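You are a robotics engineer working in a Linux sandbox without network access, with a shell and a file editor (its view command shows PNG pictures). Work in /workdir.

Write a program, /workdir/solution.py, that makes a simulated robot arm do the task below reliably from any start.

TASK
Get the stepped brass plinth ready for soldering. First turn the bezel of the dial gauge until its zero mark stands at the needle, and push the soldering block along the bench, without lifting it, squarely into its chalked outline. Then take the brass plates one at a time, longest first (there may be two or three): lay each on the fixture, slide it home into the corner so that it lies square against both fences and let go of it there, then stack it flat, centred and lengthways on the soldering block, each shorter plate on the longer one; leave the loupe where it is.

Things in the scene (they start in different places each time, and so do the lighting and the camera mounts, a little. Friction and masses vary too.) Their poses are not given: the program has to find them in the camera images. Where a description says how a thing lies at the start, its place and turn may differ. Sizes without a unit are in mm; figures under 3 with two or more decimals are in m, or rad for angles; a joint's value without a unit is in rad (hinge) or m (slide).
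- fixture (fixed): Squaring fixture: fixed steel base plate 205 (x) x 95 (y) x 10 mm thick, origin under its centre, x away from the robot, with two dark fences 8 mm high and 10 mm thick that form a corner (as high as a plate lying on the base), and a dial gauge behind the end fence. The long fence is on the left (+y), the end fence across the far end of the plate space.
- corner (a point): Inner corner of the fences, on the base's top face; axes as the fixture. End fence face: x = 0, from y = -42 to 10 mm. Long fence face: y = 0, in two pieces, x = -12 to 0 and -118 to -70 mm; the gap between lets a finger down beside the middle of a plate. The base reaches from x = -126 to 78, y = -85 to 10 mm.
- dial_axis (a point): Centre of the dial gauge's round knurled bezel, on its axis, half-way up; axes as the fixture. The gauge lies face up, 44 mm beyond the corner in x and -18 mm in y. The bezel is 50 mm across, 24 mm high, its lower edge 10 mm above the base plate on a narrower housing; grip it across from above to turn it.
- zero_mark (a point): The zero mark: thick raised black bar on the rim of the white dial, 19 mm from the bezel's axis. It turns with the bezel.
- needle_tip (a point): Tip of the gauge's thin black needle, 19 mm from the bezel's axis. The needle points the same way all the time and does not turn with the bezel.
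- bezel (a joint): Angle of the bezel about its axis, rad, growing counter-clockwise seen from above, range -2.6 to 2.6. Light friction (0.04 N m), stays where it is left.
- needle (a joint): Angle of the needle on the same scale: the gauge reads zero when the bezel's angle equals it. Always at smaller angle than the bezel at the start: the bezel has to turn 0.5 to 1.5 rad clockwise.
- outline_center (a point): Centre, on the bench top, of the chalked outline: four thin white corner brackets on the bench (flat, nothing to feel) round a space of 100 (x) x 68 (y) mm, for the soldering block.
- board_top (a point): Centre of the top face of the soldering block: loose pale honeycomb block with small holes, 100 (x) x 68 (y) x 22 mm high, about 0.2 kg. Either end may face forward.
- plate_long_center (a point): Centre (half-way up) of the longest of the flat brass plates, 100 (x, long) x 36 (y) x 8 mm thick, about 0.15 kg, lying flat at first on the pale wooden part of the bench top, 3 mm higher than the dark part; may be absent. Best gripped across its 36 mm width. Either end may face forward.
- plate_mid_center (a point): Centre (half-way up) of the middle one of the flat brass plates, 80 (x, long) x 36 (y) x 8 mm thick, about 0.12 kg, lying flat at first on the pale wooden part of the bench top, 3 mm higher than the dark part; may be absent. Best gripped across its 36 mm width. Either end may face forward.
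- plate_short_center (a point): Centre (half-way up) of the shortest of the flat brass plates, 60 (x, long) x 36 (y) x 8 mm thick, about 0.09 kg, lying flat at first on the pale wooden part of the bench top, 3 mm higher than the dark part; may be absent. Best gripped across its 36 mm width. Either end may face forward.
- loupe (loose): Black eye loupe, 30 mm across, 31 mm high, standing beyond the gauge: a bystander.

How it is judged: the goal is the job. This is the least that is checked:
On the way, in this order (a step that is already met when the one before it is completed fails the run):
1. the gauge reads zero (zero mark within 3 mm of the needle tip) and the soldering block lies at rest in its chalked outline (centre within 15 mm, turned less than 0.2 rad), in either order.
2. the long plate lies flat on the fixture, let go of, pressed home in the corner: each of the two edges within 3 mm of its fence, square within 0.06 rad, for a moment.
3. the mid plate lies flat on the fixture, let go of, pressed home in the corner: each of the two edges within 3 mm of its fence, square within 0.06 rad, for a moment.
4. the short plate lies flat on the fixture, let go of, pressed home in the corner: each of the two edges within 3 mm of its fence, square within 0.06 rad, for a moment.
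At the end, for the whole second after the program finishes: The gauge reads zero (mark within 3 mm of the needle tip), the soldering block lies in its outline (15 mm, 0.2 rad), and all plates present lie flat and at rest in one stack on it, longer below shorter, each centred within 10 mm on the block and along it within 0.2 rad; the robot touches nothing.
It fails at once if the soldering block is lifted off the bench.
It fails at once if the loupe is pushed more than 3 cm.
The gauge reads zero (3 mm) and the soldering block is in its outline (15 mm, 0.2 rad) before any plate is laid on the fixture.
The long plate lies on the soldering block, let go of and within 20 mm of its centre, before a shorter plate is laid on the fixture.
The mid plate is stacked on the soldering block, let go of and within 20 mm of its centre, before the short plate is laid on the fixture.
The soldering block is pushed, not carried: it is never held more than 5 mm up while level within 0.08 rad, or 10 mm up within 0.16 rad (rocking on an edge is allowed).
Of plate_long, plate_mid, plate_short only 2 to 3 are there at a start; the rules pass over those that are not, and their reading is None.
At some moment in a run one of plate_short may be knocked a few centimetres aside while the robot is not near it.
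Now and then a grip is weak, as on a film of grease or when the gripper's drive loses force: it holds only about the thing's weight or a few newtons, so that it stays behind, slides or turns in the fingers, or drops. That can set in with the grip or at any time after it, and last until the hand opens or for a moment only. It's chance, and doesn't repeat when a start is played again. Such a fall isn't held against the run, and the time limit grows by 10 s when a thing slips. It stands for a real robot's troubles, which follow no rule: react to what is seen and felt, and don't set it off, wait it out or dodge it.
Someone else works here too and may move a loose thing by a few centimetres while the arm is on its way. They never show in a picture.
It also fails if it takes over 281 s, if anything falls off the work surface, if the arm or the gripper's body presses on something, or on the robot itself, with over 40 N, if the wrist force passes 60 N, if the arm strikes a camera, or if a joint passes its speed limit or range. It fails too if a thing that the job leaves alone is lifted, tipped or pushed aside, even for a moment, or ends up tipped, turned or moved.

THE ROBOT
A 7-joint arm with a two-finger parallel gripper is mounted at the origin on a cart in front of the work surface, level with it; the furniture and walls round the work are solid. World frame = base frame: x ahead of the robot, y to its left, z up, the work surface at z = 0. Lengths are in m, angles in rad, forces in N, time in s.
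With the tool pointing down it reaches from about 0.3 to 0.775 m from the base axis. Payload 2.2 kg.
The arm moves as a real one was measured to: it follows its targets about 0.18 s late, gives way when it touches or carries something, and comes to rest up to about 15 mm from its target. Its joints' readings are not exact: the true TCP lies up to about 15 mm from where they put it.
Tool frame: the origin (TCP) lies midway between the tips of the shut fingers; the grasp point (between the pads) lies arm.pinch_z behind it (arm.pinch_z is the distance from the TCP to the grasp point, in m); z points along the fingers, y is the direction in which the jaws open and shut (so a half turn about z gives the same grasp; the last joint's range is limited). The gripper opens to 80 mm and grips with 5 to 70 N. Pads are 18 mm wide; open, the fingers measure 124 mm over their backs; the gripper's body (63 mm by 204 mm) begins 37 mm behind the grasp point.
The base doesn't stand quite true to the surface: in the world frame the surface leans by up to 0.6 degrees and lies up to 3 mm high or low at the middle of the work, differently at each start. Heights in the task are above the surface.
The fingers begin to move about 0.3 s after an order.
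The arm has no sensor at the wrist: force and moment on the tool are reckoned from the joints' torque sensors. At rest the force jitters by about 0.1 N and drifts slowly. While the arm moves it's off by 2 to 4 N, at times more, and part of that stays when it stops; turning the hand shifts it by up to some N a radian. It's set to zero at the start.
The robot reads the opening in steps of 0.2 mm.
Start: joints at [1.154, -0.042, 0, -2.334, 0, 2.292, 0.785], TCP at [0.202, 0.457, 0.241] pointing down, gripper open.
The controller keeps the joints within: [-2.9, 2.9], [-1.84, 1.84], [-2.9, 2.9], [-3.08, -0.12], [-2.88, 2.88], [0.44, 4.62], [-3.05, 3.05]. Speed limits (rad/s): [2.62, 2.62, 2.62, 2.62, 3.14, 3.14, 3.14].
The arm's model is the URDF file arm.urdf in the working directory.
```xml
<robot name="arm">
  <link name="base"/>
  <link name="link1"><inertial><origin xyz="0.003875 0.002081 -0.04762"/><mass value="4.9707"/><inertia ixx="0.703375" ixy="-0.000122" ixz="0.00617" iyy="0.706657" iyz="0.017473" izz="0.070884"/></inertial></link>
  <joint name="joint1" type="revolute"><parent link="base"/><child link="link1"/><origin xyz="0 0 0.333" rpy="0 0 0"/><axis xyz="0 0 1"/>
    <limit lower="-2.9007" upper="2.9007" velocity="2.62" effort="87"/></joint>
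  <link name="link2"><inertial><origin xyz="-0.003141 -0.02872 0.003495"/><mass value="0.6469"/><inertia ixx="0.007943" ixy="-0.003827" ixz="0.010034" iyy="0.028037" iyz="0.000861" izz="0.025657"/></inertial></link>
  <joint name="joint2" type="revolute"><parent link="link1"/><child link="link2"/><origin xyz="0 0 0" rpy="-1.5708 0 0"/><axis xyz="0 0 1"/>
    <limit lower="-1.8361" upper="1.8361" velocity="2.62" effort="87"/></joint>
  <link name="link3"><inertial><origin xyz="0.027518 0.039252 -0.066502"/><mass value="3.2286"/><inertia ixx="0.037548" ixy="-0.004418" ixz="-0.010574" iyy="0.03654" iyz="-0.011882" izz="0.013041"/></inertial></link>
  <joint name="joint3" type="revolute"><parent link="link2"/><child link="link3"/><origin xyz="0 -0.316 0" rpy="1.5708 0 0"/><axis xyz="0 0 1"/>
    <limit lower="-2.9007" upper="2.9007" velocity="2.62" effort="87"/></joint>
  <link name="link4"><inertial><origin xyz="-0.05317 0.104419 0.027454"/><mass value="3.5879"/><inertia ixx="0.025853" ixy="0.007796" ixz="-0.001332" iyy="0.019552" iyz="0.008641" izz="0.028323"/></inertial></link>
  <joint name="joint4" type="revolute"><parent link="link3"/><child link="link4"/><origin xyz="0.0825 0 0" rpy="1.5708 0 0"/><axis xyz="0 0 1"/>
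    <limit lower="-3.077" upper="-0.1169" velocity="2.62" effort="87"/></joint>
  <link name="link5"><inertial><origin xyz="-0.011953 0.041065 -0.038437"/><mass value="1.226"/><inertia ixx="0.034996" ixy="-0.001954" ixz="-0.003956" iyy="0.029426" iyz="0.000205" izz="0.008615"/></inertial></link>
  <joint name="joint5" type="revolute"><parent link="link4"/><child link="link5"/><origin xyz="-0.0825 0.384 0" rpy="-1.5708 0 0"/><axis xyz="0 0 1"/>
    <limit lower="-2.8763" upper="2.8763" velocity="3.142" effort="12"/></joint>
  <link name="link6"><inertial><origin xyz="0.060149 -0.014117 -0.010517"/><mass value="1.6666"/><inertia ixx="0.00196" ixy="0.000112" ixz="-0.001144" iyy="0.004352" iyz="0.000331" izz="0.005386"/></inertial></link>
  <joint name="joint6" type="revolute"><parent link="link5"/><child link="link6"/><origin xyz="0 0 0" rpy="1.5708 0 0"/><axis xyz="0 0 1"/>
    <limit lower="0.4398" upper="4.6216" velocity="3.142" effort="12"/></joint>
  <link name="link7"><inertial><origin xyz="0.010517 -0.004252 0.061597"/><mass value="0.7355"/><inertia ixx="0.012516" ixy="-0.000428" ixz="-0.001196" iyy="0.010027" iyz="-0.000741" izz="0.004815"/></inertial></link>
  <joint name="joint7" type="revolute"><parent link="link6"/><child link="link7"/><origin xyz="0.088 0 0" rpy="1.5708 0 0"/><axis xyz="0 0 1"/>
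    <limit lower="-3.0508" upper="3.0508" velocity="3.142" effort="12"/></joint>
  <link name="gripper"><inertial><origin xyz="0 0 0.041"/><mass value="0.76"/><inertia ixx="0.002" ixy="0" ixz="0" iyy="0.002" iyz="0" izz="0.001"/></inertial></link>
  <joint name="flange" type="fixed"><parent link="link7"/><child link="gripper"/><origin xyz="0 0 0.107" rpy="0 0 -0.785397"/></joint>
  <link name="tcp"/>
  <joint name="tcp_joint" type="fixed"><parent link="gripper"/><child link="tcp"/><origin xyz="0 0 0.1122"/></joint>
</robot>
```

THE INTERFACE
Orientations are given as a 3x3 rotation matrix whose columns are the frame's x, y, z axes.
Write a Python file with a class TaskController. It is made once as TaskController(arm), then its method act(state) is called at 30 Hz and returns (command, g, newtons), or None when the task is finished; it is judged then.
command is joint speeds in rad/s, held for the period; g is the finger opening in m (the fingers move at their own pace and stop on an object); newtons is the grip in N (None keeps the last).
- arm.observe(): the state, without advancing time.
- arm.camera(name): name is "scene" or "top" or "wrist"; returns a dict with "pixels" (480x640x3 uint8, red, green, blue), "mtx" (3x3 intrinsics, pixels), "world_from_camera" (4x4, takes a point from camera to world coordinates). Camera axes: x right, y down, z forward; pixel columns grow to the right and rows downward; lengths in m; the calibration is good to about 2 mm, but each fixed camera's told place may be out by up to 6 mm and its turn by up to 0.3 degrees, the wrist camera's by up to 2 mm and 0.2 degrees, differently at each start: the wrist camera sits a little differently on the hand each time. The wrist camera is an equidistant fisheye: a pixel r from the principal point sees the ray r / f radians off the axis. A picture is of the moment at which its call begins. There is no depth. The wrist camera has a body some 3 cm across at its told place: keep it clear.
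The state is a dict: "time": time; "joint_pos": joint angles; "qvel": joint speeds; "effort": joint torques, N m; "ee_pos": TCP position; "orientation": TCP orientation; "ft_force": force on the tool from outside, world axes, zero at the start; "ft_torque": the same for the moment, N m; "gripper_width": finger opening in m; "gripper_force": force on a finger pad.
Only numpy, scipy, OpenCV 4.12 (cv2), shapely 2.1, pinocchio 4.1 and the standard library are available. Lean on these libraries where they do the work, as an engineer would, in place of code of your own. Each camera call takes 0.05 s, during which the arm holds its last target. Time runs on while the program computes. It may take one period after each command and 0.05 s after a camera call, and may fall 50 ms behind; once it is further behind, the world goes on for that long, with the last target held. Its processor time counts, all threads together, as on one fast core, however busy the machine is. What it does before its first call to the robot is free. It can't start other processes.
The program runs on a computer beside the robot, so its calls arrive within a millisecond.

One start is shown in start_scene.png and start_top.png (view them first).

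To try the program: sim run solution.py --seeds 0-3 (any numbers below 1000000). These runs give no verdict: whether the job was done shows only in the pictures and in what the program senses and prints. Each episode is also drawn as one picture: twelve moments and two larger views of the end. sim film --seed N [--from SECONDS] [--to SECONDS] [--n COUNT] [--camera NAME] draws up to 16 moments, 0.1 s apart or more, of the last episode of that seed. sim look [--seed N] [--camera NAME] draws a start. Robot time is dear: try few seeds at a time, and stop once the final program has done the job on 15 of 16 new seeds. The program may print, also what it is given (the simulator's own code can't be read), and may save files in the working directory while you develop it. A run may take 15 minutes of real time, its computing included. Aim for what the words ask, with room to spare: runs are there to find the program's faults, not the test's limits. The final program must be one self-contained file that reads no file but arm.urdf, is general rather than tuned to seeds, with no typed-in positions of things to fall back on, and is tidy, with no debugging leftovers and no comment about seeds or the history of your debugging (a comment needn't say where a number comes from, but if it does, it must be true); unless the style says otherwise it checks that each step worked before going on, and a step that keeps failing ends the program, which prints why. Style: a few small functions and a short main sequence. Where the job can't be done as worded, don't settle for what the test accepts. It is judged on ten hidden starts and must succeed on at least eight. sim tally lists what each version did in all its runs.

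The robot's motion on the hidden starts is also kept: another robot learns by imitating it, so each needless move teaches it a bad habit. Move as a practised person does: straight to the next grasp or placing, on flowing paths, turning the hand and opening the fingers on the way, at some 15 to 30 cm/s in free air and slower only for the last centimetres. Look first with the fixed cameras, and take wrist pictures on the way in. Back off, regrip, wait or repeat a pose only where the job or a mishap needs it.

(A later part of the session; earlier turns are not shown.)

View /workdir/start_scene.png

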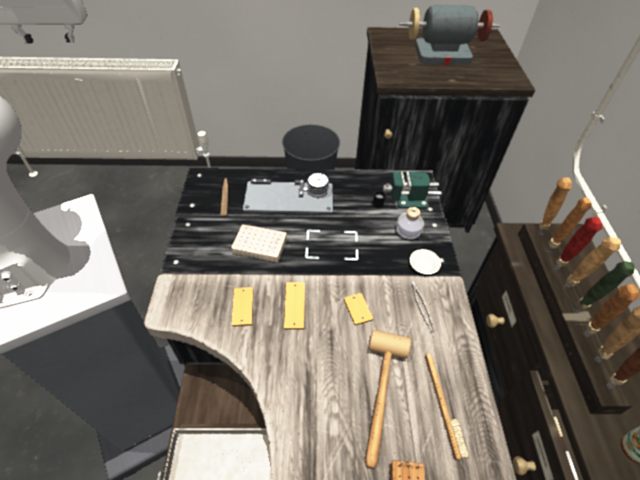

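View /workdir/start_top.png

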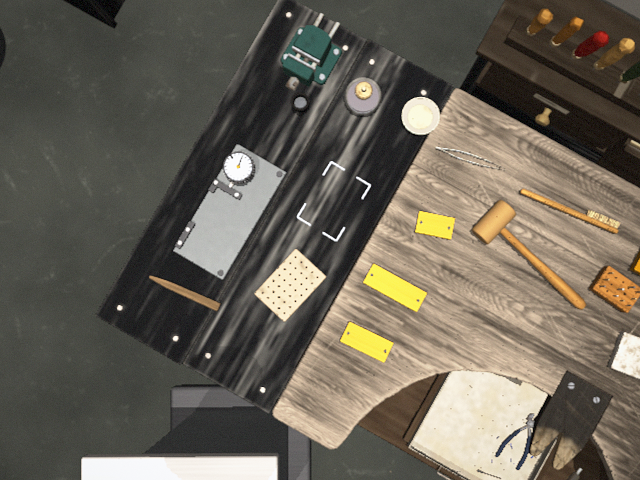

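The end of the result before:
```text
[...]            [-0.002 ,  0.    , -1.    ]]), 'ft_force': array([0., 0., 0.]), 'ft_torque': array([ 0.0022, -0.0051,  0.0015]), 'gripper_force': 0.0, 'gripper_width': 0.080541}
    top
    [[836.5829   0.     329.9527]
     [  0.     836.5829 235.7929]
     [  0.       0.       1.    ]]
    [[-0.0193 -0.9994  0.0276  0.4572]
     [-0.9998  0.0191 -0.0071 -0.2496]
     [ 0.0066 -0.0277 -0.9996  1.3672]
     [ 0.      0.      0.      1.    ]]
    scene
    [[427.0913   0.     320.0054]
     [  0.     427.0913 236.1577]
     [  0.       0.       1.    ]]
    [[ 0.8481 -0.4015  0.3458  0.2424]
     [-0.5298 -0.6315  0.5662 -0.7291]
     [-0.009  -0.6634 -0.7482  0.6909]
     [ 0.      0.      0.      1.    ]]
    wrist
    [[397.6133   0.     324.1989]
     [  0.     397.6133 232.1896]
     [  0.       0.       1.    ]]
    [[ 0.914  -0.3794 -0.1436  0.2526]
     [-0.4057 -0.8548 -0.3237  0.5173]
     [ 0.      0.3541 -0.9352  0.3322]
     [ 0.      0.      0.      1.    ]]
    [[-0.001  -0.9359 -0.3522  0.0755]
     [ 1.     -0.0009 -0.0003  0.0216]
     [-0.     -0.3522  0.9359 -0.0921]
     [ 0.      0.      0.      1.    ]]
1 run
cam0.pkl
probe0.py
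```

```bash
cd /workdir && cat > dev/probe1.py <<'E'
import numpy as np, pickle, pinocchio as pin
np.set_printoptions(precision=4,suppress=True)
DT=1/30
def down(y): c,s=np.cos(y),np.sin(y); return np.array([[c,s,0],[s,-c,0],[0,0,-1]])
class TaskController:
    def __init__(s,arm):
        s.arm=arm; s.m=pin.buildModelFromUrdf('arm.urdf'); s.d=s.m.createData(); s.f=s.m.getFrameId('tcp')
        s.gen=s.run(); s.log=[]; s.pics={}; s.g=0.08
    def ik(s,p,q):
        q=q.copy()
        for _ in range(3):
            J=pin.computeFrameJacobian(s.m,s.d,q,s.f,pin.LOCAL_WORLD_ALIGNED); pin.framesForwardKinematics(s.m,s.d,q); M=s.d.oMf[s.f]
            e=np.r_[p[:3]-M.translation,pin.log3(down(p[3])@M.rotation.T),-q[2]]
            q+=np.linalg.solve(np.vstack([J,np.eye(7)[2]]),e)
        return q
    def step(s,p):
        q=s.ik(p,s.q); v=(q-s.q)/DT; s.q=q; s.p=p
        s.log.append((s.st,p.copy(),q.copy(),s.g))
        yield v,s.g,30
    def go(s,p,T,w=0.8):
        a=s.p.copy();p=np.array(p);n=int(T*30)
        for i in range(1,n+1):
            u=i/n; yield from s.step(a+(p-a)*u**3*(10-15*u+6*u*u))
        for i in range(int(w*30)): yield from s.step(p)
    def snap(s,n): s.pics[n]=(s.arm.camera('wrist'),s.st)
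    def run(s):
        top=s.arm.camera('top'); s.pics['top']=(top,s.st)
        def at(u,v,z):
            T=top['world_from_camera'];r=T[:3,:3]@np.linalg.inv(top['mtx'])@[u,v,1];return (T[:3,3]+r*(z-T[2,3])/r[2])[:2]
        s.q=s.st['joint_pos'].copy(); s.p=np.r_[s.st['ee_pos'],1.154]
        dial=at(203,155,.044);blk=at(274,267,.022);pl=at(392,280,.011);fx=at(188,210,.01)
        yield from s.go([*(dial-[.04,0]),.15,0],3); s.snap('dial_hi')
        yield from s.go([*dial,.075,0],1); s.snap('dial_lo')
        yield from s.go([*fx,.07,-.4],1); s.snap('fix')
        yield from s.go([*(blk-[.06,-.02]),.12,-.35],1.2); s.snap('blk_hi')
        yield from s.go([*(blk-[.06,-.02]),.05,-.35],1); s.snap('blk_lo')
        s.pics['top2']=(s.arm.camera('top'),s.st); s.pics['scene2']=(s.arm.camera('scene'),s.st)
        s.g=.056
        yield from s.go([*pl,.11,.95],1.5); s.snap('pl_hi')
        yield from s.go([*pl,.04,.95],1); s.snap('pl_lo')
        s.g=.08
        f0=s.st['ft_force'].copy()
        for i in range(150):
            yield from s.step(s.p-[0,0,.02*DT,0])
            if s.st['ft_force'][2]-f0[2]>12: break
        yield from s.go(s.p,.1); s.snap('pl_touch')
        s.g=.02
        yield from s.go(s.p+[0,0,.012,0],.6,1); s.snap('pl_grip')
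        yield from s.go(s.p+[0,0,.06,0],1); s.snap('pl_held')
        pickle.dump((s.log,s.pics),open('dev/p1.pkl','wb'))
    def act(s,st):
        s.st=st
        return next(s.gen,None)
E
sim run dev/probe1.py --seeds 1; python3 -c "
import pickle,numpy as np,cv2,pinocchio as pin
np.set_printoptions(precision=1,suppress=True,linewidth=200,floatmode='fixed')
L,P=pickle.load(open('dev/p1.pkl','rb'))
I=[P[k][0]['pixels'][...,::-1] for k in P if k!='top']
cv2.imwrite('m.png',np.vstack([np.hstack(I[k:k+3]) for k in (0,3,6,9)]))
def down(y): c,s=np.cos(y),np.sin(y); return np.array([[c,s,0],[s,-c,0],[0,0,-1]])
for st,p,q,g in L[::6]: print('%.2f'%st['time'],p*1e3,(st['ee_pos']-p[:3])*1e3,pin.log3(st['orientation']@down(p[3]).T)*1e3,(st['joint_pos']-q)*1e3,st['ft_force'],'%.1f %.1f'%(st['gripper_width']*1e3,st['gripper_force']))
"
```

View /workdir/m.png

```text
seed 1: ran (24.02 s)
  peaks (forces smoothed over 0.04 s; joint_speed as a share of its limit): {'wrist_N': 21.77, 'joint_speed': 0.64}
seed 1 drawn, picture: /workdir/pics/film_2_1.png
1 run
0.00 [ 202.2  456.8  240.3 1154.0] [-0.0  0.0  0.0] [-1.9  0.8  0.0] [-0.1  1.0  0.1  1.7  0.0 -2.8 -0.0] [0.0 0.0 0.0] 80.5 0.0
0.25 [ 203.8  454.6  239.9 1149.2] [-1.6  2.2  0.4] [-1.9  0.8  4.8] [ 4.6  4.1  0.1  6.5  0.0 -4.5 -0.1] [-0.0 -0.0 -0.1] 80.5 0.0
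0.45 [ 211.4  444.4  238.1 1126.3] [-9.1 11.7  1.6] [-3.2  1.4 26.9] [ 26.4  18.3   0.1  27.3   0.0 -12.5  -0.4] [-0.4  0.9  0.5] 80.1 0.0
0.65 [ 227.9  422.2  234.2 1076.9] [-18.8  26.5   1.4] [-11.5   5.8  57.8] [ 58.7  46.6   0.1  62.4   0.0 -28.7   0.9] [0.1 1.7 0.3] 80.1 0.0
0.85 [254.0 387.0 228.1 998.3] [-26.4  43.1   0.5] [-18.1  10.6  85.8] [ 94.1  75.5   0.0  94.8   0.0 -40.2   8.2] [-0.2  0.9  0.9] 80.1 0.0
1.05 [289.1 339.6 219.8 892.5] [-33.8  56.9   2.3] [-18.8  13.6 106.1] [133.5  79.1  -0.4 103.0   0.0 -47.2  27.0] [-0.3  0.3 -0.0] 80.1 0.0
1.25 [331.4 282.6 209.9 765.3] [-40.2  66.4   5.2] [-16.3  15.5 120.3] [170.2  54.3  -1.0  82.7   0.0 -50.8  49.0] [-0.4  0.8  0.5] 80.1 0.0
1.45 [378.0 219.8 198.9 625.0] [-44.3  70.5   7.2] [-11.8  16.0 134.1] [191.1   7.8  -1.8  37.2   0.0 -49.3  55.2] [-0.6  0.7 -0.2] 80.1 0.0
1.65 [425.7 155.4 187.7 481.3] [-48.3  68.8  11.7] [ -5.1  10.9 138.8] [188.4 -59.5  -2.6 -28.1   0.0 -43.4  47.1] [-1.3  0.1 -0.2] 80.1 0.0
1.85 [471.2  94.0 176.9 344.4] [-54.3  62.3  14.8] [  0.0   1.0 132.9] [ 164.7 -125.4   -3.1 -105.5    0.0  -20.8   28.8] [-1.6  0.1 -0.1] 80.1 0.0
2.05 [511.4  39.8 167.5 223.5] [-54.9  55.5  14.8] [  0.4  -2.2 117.1] [ 131.4 -150.8   -3.2 -151.5    0.0    3.0   11.1] [-1.6 -0.3 -0.5] 80.1 0.0
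2.25 [543.7  -3.7 159.9 126.3] [-47.6  46.5  13.0] [-0.1 -2.6 95.4] [  96.1 -140.3   -3.2 -157.4    0.0   19.7   -2.5] [-1.4  1.5  0.0] 80.1 0.0
2.45 [566.6 -34.6 154.5  57.4] [-36.2  33.6   8.6] [-0.9 -8.3 76.6] [  62.5 -110.6   -3.2 -139.8    0.0   37.5  -17.3] [-2.0  0.3 -0.5] 80.1 0.0
2.65 [579.9 -52.5 151.4  17.4] [-23.9  19.7   3.6] [ -2.1 -14.4  59.5] [  34.7  -73.8   -3.2 -106.8    0.0   47.4  -27.9] [-2.4  0.0  0.3] 80.1 0.0
2.85 [585.0 -59.5 150.1   1.8] [-13.8   8.2   0.1] [ -2.4 -13.2  40.7] [ 15.2 -40.5  -3.2 -67.3   0.0  40.2 -28.6] [-2.7  0.2  0.2] 80.1 0.0
3.05 [585.6 -60.3 150.0   0.0] [-7.1  2.4 -1.6] [ -2.4 -12.3  25.6] [  6.2 -19.6  -3.2 -39.6   0.0  32.4 -22.4] [-2.6  0.5  0.5] 80.1 0.0
3.25 [585.6 -60.3 150.0   0.0] [-5.3  1.9 -1.7] [ -2.4 -12.0  21.9] [  5.7 -14.8  -3.2 -32.4   0.0  29.8 -19.2] [-2.8  1.1  0.0] 80.1 0.0
3.45 [585.6 -60.3 150.0   0.0] [-5.2  1.9 -1.5] [ -2.4 -12.1  21.3] [  5.7 -14.8  -3.2 -31.8   0.0  29.3 -18.6] [-3.4  1.0  0.3] 80.1 0.0
3.65 [585.6 -60.3 150.0   0.0] [-5.2  1.9 -1.5] [ -2.4 -12.1  21.2] [  5.7 -14.8  -3.2 -31.8   0.0  29.3 -18.5] [-3.2  1.1  0.2] 80.1 0.0
3.85 [585.7 -60.3 150.0   0.0] [-5.2  1.9 -1.5] [ -2.4 -12.1  21.2] [  5.7 -14.9  -3.2 -31.9   0.0  29.2 -18.5] [-3.1  1.3  0.0] 80.1 0.0
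4.10 [589.1 -60.3 143.5   0.0] [-8.7  1.9  4.9] [ -2.4 -12.0  21.2] [  5.1 -35.1  -3.2 -43.7   0.0  20.7 -19.1] [-3.3  1.3 -0.0] 80.1 0.0
4.30 [600.7 -60.3 121.8   0.0] [-19.1   1.8  23.2] [-2.0 -8.2 20.9] [  3.2 -93.1  -3.2 -79.5   0.0  -5.2 -20.8] [-3.7  1.1  0.9] 80.1 0.0
4.50 [615.2 -60.3  94.6   0.0] [-27.0   1.1  34.0] [-0.8  4.0 20.2] [   0.8 -128.7   -3.2 -105.9    0.0  -26.6  -22.3] [-2.5 -0.5  0.9] 80.1 0.0
4.70 [624.2 -60.3  77.7   0.0] [-23.0  -0.2  23.2] [-0.6  8.0 19.4] [ -0.6 -97.0  -3.2 -91.8   0.0 -13.2 -22.8] [-3.1  0.4 -0.2] 80.1 0.0
4.90 [625.6 -60.3  75.0   0.0] [-13.8  -1.2   2.8] [-0.3 12.3 19.0] [ -0.8 -33.1  -3.1 -47.0   0.0   1.6 -22.4] [-2.8  0.3  0.3] 80.1 0.0
5.10 [625.6 -60.3  75.0   0.0] [-9.0 -1.5 -3.0] [-0.2 12.1 18.8] [ -0.8 -10.2  -2.9 -25.3   0.0   3.0 -22.0] [-2.5  0.5  0.2] 80.1 0.0
5.30 [625.6 -60.3  75.0   0.0] [-7.0 -1.6 -1.5] [-0.6  8.1 18.8] [ -0.8 -10.1  -2.7 -21.0   0.0   3.0 -21.9] [-2.8  1.1  0.8] 80.1 0.0
5.50 [625.6 -60.3  75.0   0.0] [-6.8 -1.6 -1.4] [-0.6  7.7 18.8] [ -0.8 -10.1  -2.6 -20.7   0.0   3.0 -21.9] [-2.8  1.0  0.9] 80.1 0.0
5.70 [625.6 -60.3  75.0  -0.1] [-6.8 -1.6 -1.4] [-0.6  7.7 19.0] [ -0.8 -10.0  -2.7 -20.6   0.0   3.0 -22.0] [-2.9  1.1  0.9] 80.1 0.0
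5.95 [618.3 -57.7  74.6 -34.7] [ 0.5 -4.2 -0.9] [-0.5  7.7 52.0] [ -3.9   6.6  -2.6  11.0   0.0 -12.1 -58.1] [-3.2  1.2  0.8] 80.1 0.0
6.15 [ 593.7  -48.8   73.1 -150.6] [ 24.1 -11.5  -0.5] [  0.2   9.2 131.0] [ -12.8   60.0   -2.4  110.1    0.0  -59.2 -145.8] [-2.9  0.5  0.6] 80.1 0.0
6.35 [ 563.1  -37.8   71.3 -295.4] [ 40.2 -14.8  -6.5] [  0.9  11.4 169.1] [ -17.9  105.5   -2.0  172.1    0.0  -77.9 -188.6] [-3.1 -0.4 -0.6] 80.1 0.0
6.55 [ 543.9  -30.9   70.2 -385.8] [31.4 -9.5 -9.7] [  1.0  13.7 125.0] [ -11.4   91.4   -1.8  133.8    0.0  -56.1 -138.0] [-2.4  2.1 -0.3] 80.1 0.0
6.75 [ 540.9  -29.8   70.0 -400.0] [11.3 -2.3 -8.2] [ 0.5 15.0 48.9] [ -1.0  46.2  -1.8  56.4   0.0 -25.2 -51.6] [-3.8  0.9 -0.2] 80.1 0.0
6.95 [ 540.9  -29.8   70.0 -400.0] [ 3.3 -1.0 -5.9] [ 0.3 14.8 23.6] [  0.5  24.3  -1.8  25.6   0.0 -16.1 -24.7] [-2.7  1.9  0.1] 80.1 0.0
7.15 [ 540.9  -29.8   70.0 -400.0] [ 2.7 -1.0 -5.6] [ 0.2 14.6 19.9] [  0.5  22.2  -1.7  23.1   0.0 -15.5 -21.1] [-2.1  1.1  0.1] 80.1 0.0
7.35 [ 540.9  -29.8   70.0 -400.0] [ 2.7 -0.9 -5.6] [ 0.2 14.6 19.5] [  0.5  22.2  -1.8  23.1   0.0 -15.4 -20.6] [-2.4  1.1  0.1] 80.1 0.0
7.55 [ 540.9  -29.8   70.0 -400.0] [ 2.7 -0.9 -5.6] [ 0.2 14.6 19.4] [  0.5  22.3  -1.8  23.2   0.0 -15.5 -20.4] [-2.6  1.1  0.2] 80.1 0.0
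7.80 [ 532.6  -36.2   72.7 -397.3] [10.9  5.4 -8.3] [ 0.2 14.6 16.7] [ 13.3  44.6  -1.8  52.2   0.0 -22.2  -5.0] [-2.4  1.1  0.5] 80.1 0.0
8.00 [ 501.8  -59.8   82.6 -387.4] [ 36.3  26.7 -18.1] [ 0.2 15.5  1.9] [ 59.2 115.8  -1.8 136.6   0.0 -36.3  55.6] [-1.4  1.6  0.4] 80.1 0.0
8.20 [ 455.4  -95.2   97.6 -372.4] [ 58.8  41.6 -27.0] [  1.0  18.3 -25.5] [104.4 179.4  -1.9 196.2   0.0 -35.1 128.2] [-2.8  2.8 -0.5] 80.1 0.0
8.40 [ 412.3 -128.2  111.5 -358.5] [ 59.1  34.3 -26.1] [  3.2  21.3 -31.5] [107.7 181.2  -2.6 180.1   0.0 -20.4 136.7] [-3.0  1.9 -0.5] 80.1 0.0
8.60 [ 389.3 -145.8  118.9 -351.1] [ 36.1  14.8 -16.3] [  5.4  20.0 -29.3] [ 63.2 118.7  -3.3 109.8   0.0 -11.9  89.2] [-4.1  1.3  0.3] 80.1 0.0
8.80 [ 385.9 -148.4  120.0 -350.0] [10.3  0.7 -6.4] [  4.9  14.0 -23.2] [ 13.6  44.6  -3.3  40.2   0.0 -10.4  33.5] [-4.3  1.0  0.4] 80.1 0.0
9.00 [ 385.9 -148.4  120.0 -350.0] [ 2.7  0.6 -3.4] [  4.5  12.3 -20.0] [  6.9  19.2  -3.3  16.5   0.0 -10.4  23.6] [-3.9  1.3 -0.1] 80.1 0.0
9.20 [ 385.9 -148.4  120.0 -350.0] [ 2.2  0.8 -3.7] [  4.8  13.1 -19.6] [  6.9  18.8  -3.3  15.2   0.0 -10.4  23.2] [-3.3  0.7 -0.1] 80.1 0.0
9.40 [ 385.9 -148.4  120.0 -350.0] [ 2.2  0.8 -3.7] [  4.8  13.1 -19.6] [  6.9  18.8  -3.3  15.2   0.0 -10.4  23.2] [-3.4  0.8 -0.1] 80.1 0.0
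9.60 [ 385.9 -148.4  120.0 -350.0] [ 2.2  0.8 -3.7] [  4.8  13.1 -19.6] [  6.9  18.7  -3.3  15.2   0.0 -10.5  23.2] [-3.3  0.8 -0.0] 80.1 0.0
9.85 [ 385.9 -148.4  113.9 -350.0] [2.1 0.8 2.4] [  4.8  13.1 -19.5] [  6.9   0.2  -3.3  15.4   0.0 -29.1  23.1] [-3.4  0.8  0.1] 80.1 0.0
10.05 [ 385.9 -148.4   93.6 -350.0] [ 1.1  1.2 21.3] [  3.5   9.8 -19.6] [  6.9 -62.7  -3.3   7.3   0.0 -80.4  23.2] [-3.0  0.7  0.7] 80.1 0.0
10.25 [ 385.9 -148.4   68.3 -350.0] [-0.7  1.8 34.0] [  0.4   1.5 -19.5] [   6.9 -113.1   -3.3  -12.7    0.0 -101.9   23.2] [-3.7  0.9  0.3] 80.1 0.0
10.45 [ 385.9 -148.4   52.5 -350.0] [-2.9  2.6 24.4] [  0.2   1.8 -19.5] [  6.9 -88.3  -3.3 -22.0   0.0 -68.0  23.1] [-2.8  1.6  1.2] 80.1 0.0
10.65 [ 385.9 -148.4   50.0 -350.0] [-6.9  4.1  5.6] [  2.1   7.7 -19.5] [  6.9 -31.9  -3.3 -23.1   0.0 -16.8  23.1] [-3.4  1.2 -0.6] 80.1 0.0
10.85 [ 385.9 -148.4   50.0 -350.0] [-7.1  4.1  0.3] [  3.0  10.3 -19.5] [  6.9 -14.0  -3.3 -18.8   0.0  -5.8  23.1] [-2.8  1.0  0.3] 80.1 0.0
11.05 [ 385.9 -148.4   50.0 -350.0] [-5.7  3.6  1.0] [  2.2   7.9 -19.5] [  6.9 -14.0  -3.3 -16.3   0.0  -5.8  23.1] [-2.7  1.3 -0.0] 80.1 0.0
11.25 [ 385.9 -148.4   50.0 -350.0] [-5.6  3.6  1.0] [  2.1   7.7 -19.5] [  6.9 -14.0  -3.3 -16.1   0.0  -5.8  23.1] [-2.7  1.2 -0.2] 80.1 0.0
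11.45 [ 385.9 -148.4   50.0 -349.9] [-5.6  3.6  1.0] [  2.1   7.7 -19.6] [  6.9 -14.0  -3.3 -16.1   0.0  -5.8  23.3] [-2.7  1.2 -0.2] 80.1 0.0
11.80 [ 386.9 -154.5   51.8 -311.8] [-6.6  9.7 -0.7] [  1.9   7.7 -56.1] [ 19.8 -13.4  -3.3 -25.1   0.0   3.8  72.7] [-3.1  1.0 -0.4] 80.1 0.0
12.00 [ 391.1 -179.6   58.9 -156.7] [-8.5 31.9 -6.4] [  -0.0    2.4 -166.2] [ 65.7 -13.7  -3.3 -59.1   0.0  43.1 228.7] [-3.2  1.4 -0.6] 73.8 0.0
12.20 [ 398.5 -223.2   71.4  113.5] [-11.1  53.5 -12.6] [  -3.3   -9.5 -287.8] [ 101.3  -23.8   -3.3 -109.8    0.0   96.0  385.8] [-3.5  2.2 -0.3] 57.1 0.0
12.40 [ 407.1 -275.1   86.2  434.3] [-14.0  61.7 -13.7] [  -4.6  -11.8 -354.4] [ 100.6  -49.8   -3.3 -150.7    0.0  113.4  451.8] [-2.4  0.9  0.1] 56.0 0.0
12.60 [ 414.8 -321.0   99.3  718.5] [-14.6  55.3  -9.5] [  -6.9  -13.6 -332.0] [  75.9  -71.4   -3.3 -161.4    0.0  105.1  404.7] [-2.3  0.3  0.3] 56.0 0.0
12.80 [ 419.6 -349.5  107.5  895.1] [-12.5  37.2  -4.0] [  -8.8  -13.0 -229.8] [  43.7  -66.4   -3.3 -129.1    0.0   78.4  270.3] [-0.9 -0.1 -0.3] 56.0 0.0
13.00 [ 421.1 -358.2  110.0  948.9] [-8.1 15.9  0.1] [  -9.3  -10.9 -101.5] [ 16.3 -40.8  -3.3 -71.1   0.0  44.5 114.6] [-0.3 -1.8  0.7] 56.0 0.0
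13.20 [ 421.1 -358.4  110.0  950.0] [-4.2  6.0  0.6] [ -8.8  -9.1 -33.1] [  7.0 -20.8  -3.3 -36.0   0.0  27.8  37.0] [-1.3 -0.2  0.4] 56.0 0.0
13.40 [ 421.1 -358.4  110.0  950.0] [-3.4  5.4 -0.5] [ -8.0  -8.0 -21.1] [  7.0 -15.7  -3.3 -31.3   0.0  26.8  25.0] [-0.1  0.5  0.6] 56.0 0.0
13.60 [ 421.1 -358.4  110.0  950.0] [-3.4  5.4 -0.5] [ -7.9  -8.0 -19.4] [  7.0 -15.7  -3.3 -31.3   0.0  26.8  23.3] [-0.1  0.6  0.9] 56.0 0.0
13.80 [ 421.1 -358.4  110.0  950.0] [-3.4  5.4 -0.5] [ -7.9  -8.0 -19.2] [  7.0 -15.7  -3.3 -31.3   0.0  26.8  23.1] [0.1 0.8 0.6] 56.0 0.0
14.05 [ 421.1 -358.4  108.7  950.0] [-3.4  5.4  0.8] [ -7.9  -8.0 -19.2] [  7.0 -18.6  -3.2 -31.3   0.0  23.9  23.0] [-0.0  0.9  0.5] 56.0 0.0
14.25 [ 421.1 -358.4   95.3  950.0] [-3.7  5.6 13.5] [ -7.1  -7.0 -19.2] [  7.0 -46.7  -3.2 -32.6   0.0  -4.2  23.0] [0.1 0.6 1.1] 56.0 0.0
14.45 [ 421.1 -358.4   70.6  950.0] [-5.8  7.4 29.2] [  1.4   3.4 -19.1] [  7.0 -85.6  -3.3 -37.5   0.0 -51.6  23.0] [-1.0  0.6  0.1] 56.0 0.0
14.65 [ 421.1 -358.4   48.5  950.0] [-6.7  8.1 29.1] [  3.7   6.5 -19.1] [  7.0 -88.4  -3.3 -43.7   0.0 -52.0  23.0] [-0.3  0.5  0.7] 56.0 0.0
14.85 [ 421.1 -358.4   40.2  950.0] [-7.0  8.3 11.9] [  5.8   9.2 -19.0] [  7.0 -47.5  -3.3 -37.4   0.0 -20.9  23.0] [-0.2  1.2 -0.3] 56.0 0.0
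15.05 [ 421.1 -358.4   40.0  950.0] [-6.4  7.8 -0.5] [  7.6  11.6 -18.9] [  7.0 -14.6  -3.3 -25.5   0.0  -3.0  23.0] [-0.7 -0.2 -0.5] 56.0 0.0
15.25 [ 421.1 -358.4   40.0  950.0] [-5.0  6.6 -0.5] [  6.2   9.8 -18.9] [  7.0 -11.8  -3.2 -20.5   0.0  -2.7  23.0] [-0.2 -0.3 -0.7] 56.0 0.0
15.45 [ 421.1 -358.4   40.0  950.0] [-4.5  6.2 -0.1] [  5.4   8.9 -18.9] [  7.0 -11.8  -3.2 -19.3   0.0  -2.7  23.0] [-0.3 -0.3 -0.6] 56.0 0.0
15.65 [ 421.1 -358.4   40.0  950.0] [-4.5  6.2 -0.1] [  5.4   8.9 -18.9] [  7.0 -11.8  -3.3 -19.3   0.0  -2.7  23.0] [-0.3 -0.3 -0.7] 56.0 0.0
15.90 [ 421.1 -358.4   37.3  950.0] [-4.5  6.2  2.6] [  5.4   8.9 -18.9] [  7.0 -18.3  -3.2 -20.9   0.0  -7.7  23.0] [-0.4 -0.2 -0.7] 56.0 0.0
16.10 [ 421.1 -358.4   33.3  950.0] [-4.7  6.3  6.2] [  5.8   9.5 -18.9] [  7.0 -27.4  -3.3 -23.3   0.0 -15.0  23.0] [-0.4 -0.6 -0.1] 56.0 0.0
16.30 [ 421.1 -358.4   29.3  950.0] [-5.2  6.7  7.1] [  6.3  10.1 -18.9] [  7.0 -30.8  -3.2 -25.9   0.0 -16.7  23.0] [-0.6  0.2  0.0] 71.7 0.0
16.50 [ 421.1 -358.4   25.3  950.0] [-5.6  7.1  6.6] [  6.6  10.4 -18.9] [  7.0 -30.7  -3.2 -27.8   0.0 -15.1  23.0] [-0.5 -0.2 -0.0] 79.9 0.0
16.70 [ 421.1 -358.4   21.3  950.0] [-5.7  7.1  6.6] [  6.6  10.6 -18.9] [  7.0 -30.4  -3.3 -27.9   0.0 -14.9  23.0] [-1.2  0.0  0.9] 80.1 0.0
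16.90 [ 421.1 -358.4   17.3  950.0] [-5.6  7.1  6.7] [  6.7  10.6 -18.9] [  7.0 -30.6  -3.3 -27.9   0.0 -15.1  23.0] [-0.5  0.2  0.3] 80.1 0.0
17.10 [ 421.1 -358.4   13.3  950.0] [-5.6  7.0  6.8] [  6.7  10.7 -18.9] [  7.0 -30.7  -3.3 -28.1   0.0 -15.1  23.0] [-0.7  0.2  0.4] 80.1 0.0
17.30 [ 421.1 -358.4    9.3  950.0] [-5.3  6.8 10.2] [  5.7   9.5 -18.7] [  7.0 -38.8  -3.3 -30.5   0.0 -19.3  22.9] [-2.3  2.3  4.7] 79.9 2.0
17.50 [ 421.1 -358.4    5.3  950.0] [-5.2  6.7 14.0] [  5.3   9.1 -18.6] [  7.0 -48.7  -3.2 -33.8   0.0 -25.2  22.8] [-3.1  3.2  7.3] 79.9 3.3
17.70 [ 421.1 -358.4    1.3  950.0] [-4.8  6.4 17.8] [  3.7   7.1 -18.1] [  7.0 -58.0  -3.2 -37.3   0.0 -28.6  22.3] [-3.4  4.1  9.0] 79.9 4.3
17.90 [ 421.1 -358.4   -2.7  950.0] [-3.7  5.7 21.4] [ -0.6   1.7 -17.7] [  7.0 -66.1  -2.9 -40.9   0.0 -26.1  22.1] [-2.0  3.6 10.6] 79.9 4.5
18.10 [ 421.1 -358.4   -6.7  950.0] [-0.7  3.7 23.8] [ -7.6  -7.3 -17.1] [  7.0 -67.7  -2.3 -38.6   0.0 -18.7  22.1] [1.3 0.5 7.7] 80.1 3.2
18.30 [ 421.1 -358.4   -9.3  950.0] [ 1.5  2.3 19.8] [ -9.2  -9.6 -16.3] [  7.0 -53.3  -1.8 -28.4   0.0 -11.8  21.8] [-3.2  3.0 13.9] 79.9 6.9
18.50 [ 421.1 -358.4   -9.3  950.0] [ 1.5  2.3 19.8] [ -9.2  -9.6 -16.3] [  7.0 -53.3  -1.8 -28.4   0.0 -11.8  21.8] [-3.5  2.9 14.3] 79.9 6.9
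18.70 [ 421.1 -358.4   -9.3  950.0] [ 1.5  2.3 19.8] [ -9.2  -9.5 -16.3] [  7.0 -53.3  -1.8 -28.4   0.0 -11.8  21.8] [-3.5  3.0 14.3] 79.9 6.9
18.90 [ 421.1 -358.4   -9.3  950.0] [ 1.5  2.3 19.8] [ -9.2  -9.6 -16.3] [  7.0 -53.3  -1.8 -28.4   0.0 -11.8  21.8] [-3.5  2.8 14.4] 79.9 6.9
19.10 [ 421.1 -358.4   -9.3  950.0] [ 1.5  2.3 19.8] [ -9.2  -9.6 -16.4] [  7.0 -53.3  -1.8 -28.4   0.0 -11.8  21.8] [-3.5  2.9 14.3] 79.9 6.9
19.35 [ 421.1 -358.4   -7.7  950.0] [ 1.5  2.3 18.1] [ -9.2  -9.6 -16.3] [  7.0 -49.1  -1.8 -26.8   0.0  -9.1  21.8] [-3.5  2.9 14.3] 79.9 6.9
19.55 [ 421.1 -358.4   -0.9  950.0] [ 1.7  2.1 11.4] [ -9.7 -10.2 -16.3] [  7.0 -31.4  -1.8 -20.0   0.0   2.6  21.8] [ 2.7 -2.2  4.0] 78.8 2.2
19.75 [ 421.1 -358.4    2.6  950.0] [3.7 0.4 7.8] [-12.0 -13.0 -16.3] [  7.0 -18.0  -1.8 -10.0   0.0   9.6  21.8] [ 0.7 -1.7  3.9] 61.1 2.1
19.95 [ 421.1 -358.4    2.7  950.0] [3.7 0.4 7.8] [-12.0 -13.0 -16.3] [  7.0 -18.0  -1.8  -9.9   0.0   9.7  21.8] [ 0.4 -1.5  4.2] 41.1 2.4
20.15 [ 421.1 -358.4    2.7  950.0] [3.7 0.4 7.7] [-12.0 -13.0 -16.3] [  7.0 -18.0  -1.8  -9.9   0.0   9.7  21.8] [-0.2 -1.1  4.7] 22.1 2.7
20.35 [ 421.1 -358.4    2.7  950.0] [3.7 0.4 7.7] [-12.0 -13.0 -16.3] [  7.0 -18.0  -1.8  -9.9   0.0   9.7  21.8] [-0.2 -1.2  4.8] 20.1 2.8
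20.55 [ 421.1 -358.4    2.7  950.0] [3.7 0.4 7.8] [-12.0 -13.0 -16.3] [  7.0 -18.0  -1.8  -9.9   0.0   9.7  21.8] [-0.1 -1.2  4.6] 20.1 2.7
20.75 [ 421.1 -358.4    2.7  950.0] [3.7 0.4 7.8] [-12.0 -13.0 -16.3] [  7.0 -18.0  -1.8  -9.9   0.0   9.7  21.8] [-0.1 -1.3  4.7] 20.1 2.7
21.00 [ 421.1 -358.4    4.8  950.0] [3.7 0.4 5.6] [-12.0 -13.0 -16.3] [  7.0 -12.5  -1.8  -8.1   0.0  13.3  21.8] [-0.1 -1.3  4.7] 20.1 2.7
21.20 [ 421.1 -358.4   18.4  950.0] [ 3.7  0.4 -7.9] [-12.1 -13.1 -16.4] [ 7.0 21.9 -1.8  2.8  0.0 36.8 21.8] [-0.0 -1.2  3.9] 20.1 2.4
21.40 [ 421.1 -358.4   40.1  950.0] [  3.2   0.9 -28.4] [ -8.9  -9.2 -16.4] [ 7.0 72.2 -1.8 17.3  0.0 67.7 21.8] [-0.6 -0.7 -0.9] 19.9 0.3
21.60 [ 421.1 -358.4   57.5  950.0] [  4.7  -0.4 -30.6] [ -5.1  -4.7 -16.4] [ 7.0 80.6 -1.8 26.2  0.0 61.2 21.8] [ 0.2 -0.1 -0.4] 19.9 0.0
21.80 [ 421.1 -358.4   62.6  950.0] [  7.2  -2.5 -13.5] [ -6.1  -6.0 -16.4] [ 7.0 44.3 -1.8 25.9  0.0 26.9 21.8] [0.6 0.5 0.3] 19.9 0.0
22.00 [ 421.1 -358.4   62.7  950.0] [ 6.6 -2.0 -4.3] [ -7.1  -7.3 -16.4] [ 7.0 20.6 -1.8 17.3  0.0 13.4 21.8] [-0.9 -0.3 -0.7] 19.9 0.0
22.20 [ 421.1 -358.4   62.7  950.0] [ 5.1 -0.7 -5.3] [ -4.9  -4.7 -16.4] [ 7.0 19.7 -1.8 13.0  0.0 13.4 21.8] [-0.5 -0.4 -0.6] 19.9 0.0
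22.40 [ 421.1 -358.4   62.7  950.0] [ 4.8 -0.4 -5.6] [ -4.4  -4.0 -16.5] [ 7.0 19.7 -1.8 12.2  0.0 13.4 21.8] [-0.3 -0.3 -0.1] 19.9 0.0
22.60 [ 421.1 -358.4   62.7  950.0] [ 4.8 -0.4 -5.6] [ -4.4  -4.0 -16.4] [ 7.0 19.7 -1.8 12.2  0.0 13.4 21.8] [-0.3 -0.2 -0.0] 19.9 0.0
```

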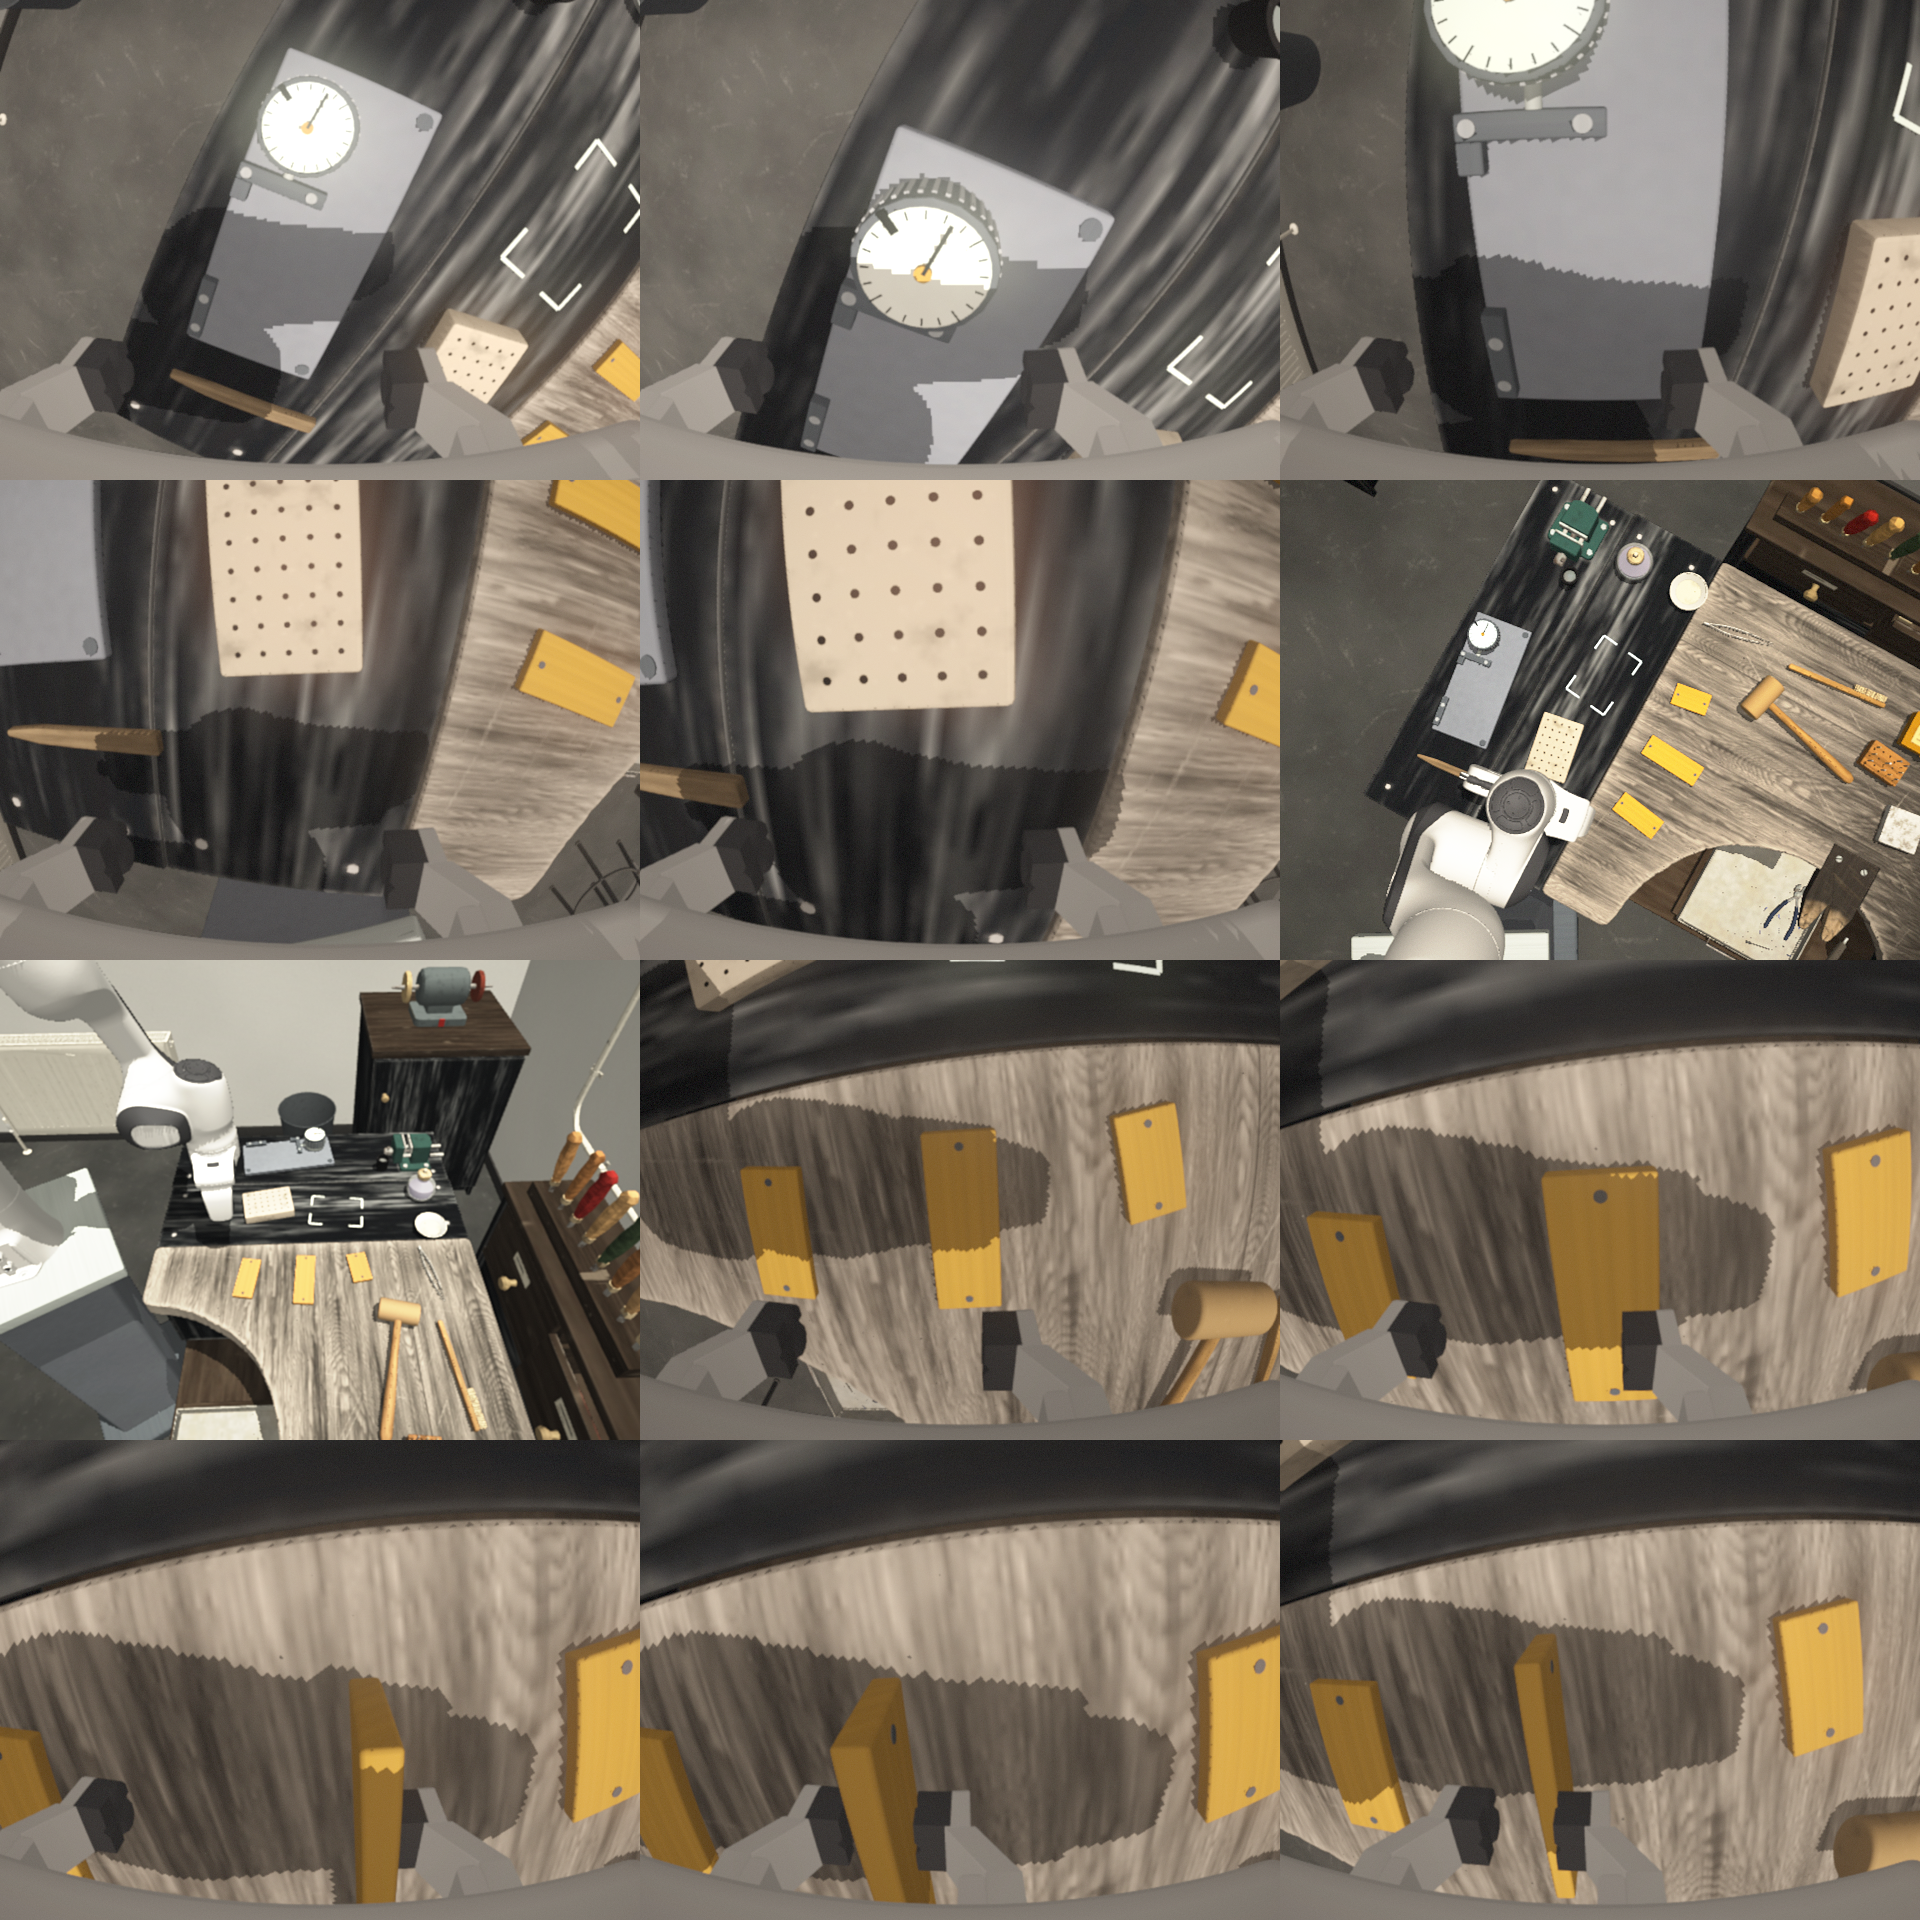

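```bash
cd /workdir && cat > dev/ident.py <<'E'
import pickle,numpy as np,pinocchio as pin
np.set_printoptions(precision=3,suppress=True,linewidth=200)
L,P=pickle.load(open('dev/p1.pkl','rb'))
m=pin.buildModelFromUrdf('arm.urdf');d=m.createData();f=m.getFrameId('tcp')
L=[l for l in L if l[0]['time']<17]
t=np.array([l[0]['time'] for l in L]);q=np.array([l[0]['joint_pos'] for l in L]);v=np.array([l[0]['qvel'] for l in L]);qd=np.array([l[2] for l in L])
eff=np.array([l[0]['effort'] for l in L])
print('noise',q[105:114].std(0)*1e3,v[105:114].std(0))
a=np.gradient(v,t,axis=0)
Kq=np.diag([40,30,50,25,35,25,10]);Dq=np.diag([4,6,5,5,3,2,1]);Kx=np.diag([400]*3+[15]*3);Dx=np.diag([37]*3+[2]*3)
for delay in(0,.01,.02,.03,.04,.06):
    tt=np.r_[t[1:],t[-1]+1/30]
    Q=np.array([np.interp(t-delay,tt,qd[:,j]) for j in range(7)]).T
    R=[]
    for i in range(len(t)):
        J=pin.computeFrameJacobian(m,d,q[i],m.getFrameId('gripper'),pin.LOCAL_WORLD_ALIGNED)
        M=pin.crba(m,d,q[i]);M=np.triu(M)+np.triu(M,1).T
        R.append((Kq+J.T@Kx@J)@(Q[i]-q[i])-(Dq+J.T@Dx@J)@v[i]-M@a[i])
    R=np.array(R);print('delay',delay)
    for j in(0,1,3,5,6):
        k=abs(v[:,j])>.02
        A=np.c_[np.sign(v[k,j]),v[k,j],a[k,j],np.ones(k.sum())];c=np.linalg.lstsq(A,R[k,j],rcond=None)[0]
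        print(' ',j+1,c,'%.3f'%(A@c-R[k,j]).std())
E
python3 dev/ident.py
```

```text
noise [0.002 0.003 0.003 0.003 0.003 0.005 0.012] [0.001 0.001 0.001 0.002 0.001 0.001 0.001]
delay 0
  1 [ 0.576  8.29   0.905 -0.604] 0.824
  2 [ 1.191  2.333  0.786 -0.583] 0.584
  4 [1.142 3.941 0.723 0.577] 0.530
  6 [0.541 0.585 0.128 0.054] 0.112
  7 [0.315 1.589 0.233 0.163] 0.283
delay 0.01
  1 [ 0.598  7.073  0.738 -0.576] 0.698
  2 [ 1.192  1.973  0.687 -0.619] 0.495
  4 [1.113 3.447 0.608 0.582] 0.445
  6 [0.545 0.525 0.122 0.046] 0.093
  7 [0.344 1.351 0.2   0.137] 0.237
delay 0.02
  1 [ 0.62   5.855  0.571 -0.548] 0.576
  2 [ 1.193  1.612  0.588 -0.656] 0.409
  4 [1.084 2.953 0.492 0.586] 0.361
  6 [0.55  0.466 0.115 0.039] 0.076
  7 [0.373 1.113 0.168 0.111] 0.191
delay 0.03
  1 [ 0.641  4.638  0.404 -0.52 ] 0.461
  2 [ 1.194  1.252  0.488 -0.693] 0.326
  4 [1.055 2.459 0.377 0.591] 0.282
  6 [0.554 0.406 0.108 0.032] 0.060
  7 [0.402 0.875 0.136 0.085] 0.146
delay 0.04
  1 [ 0.666  3.401  0.257 -0.494] 0.362
  2 [ 1.2    0.857  0.394 -0.732] 0.249
  4 [1.033 1.928 0.27  0.597] 0.210
  6 [0.559 0.343 0.102 0.025] 0.046
  7 [0.433 0.63  0.108 0.058] 0.103
delay 0.06
  1 [ 0.718  0.908 -0.014 -0.443] 0.258
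  2 [ 1.219  0.034  0.21  -0.81 ] 0.160
  4 [0.996 0.827 0.064 0.612] 0.141
  6 [0.57  0.213 0.09  0.01 ] 0.038
  7 [0.497 0.135 0.056 0.002] 0.020
```

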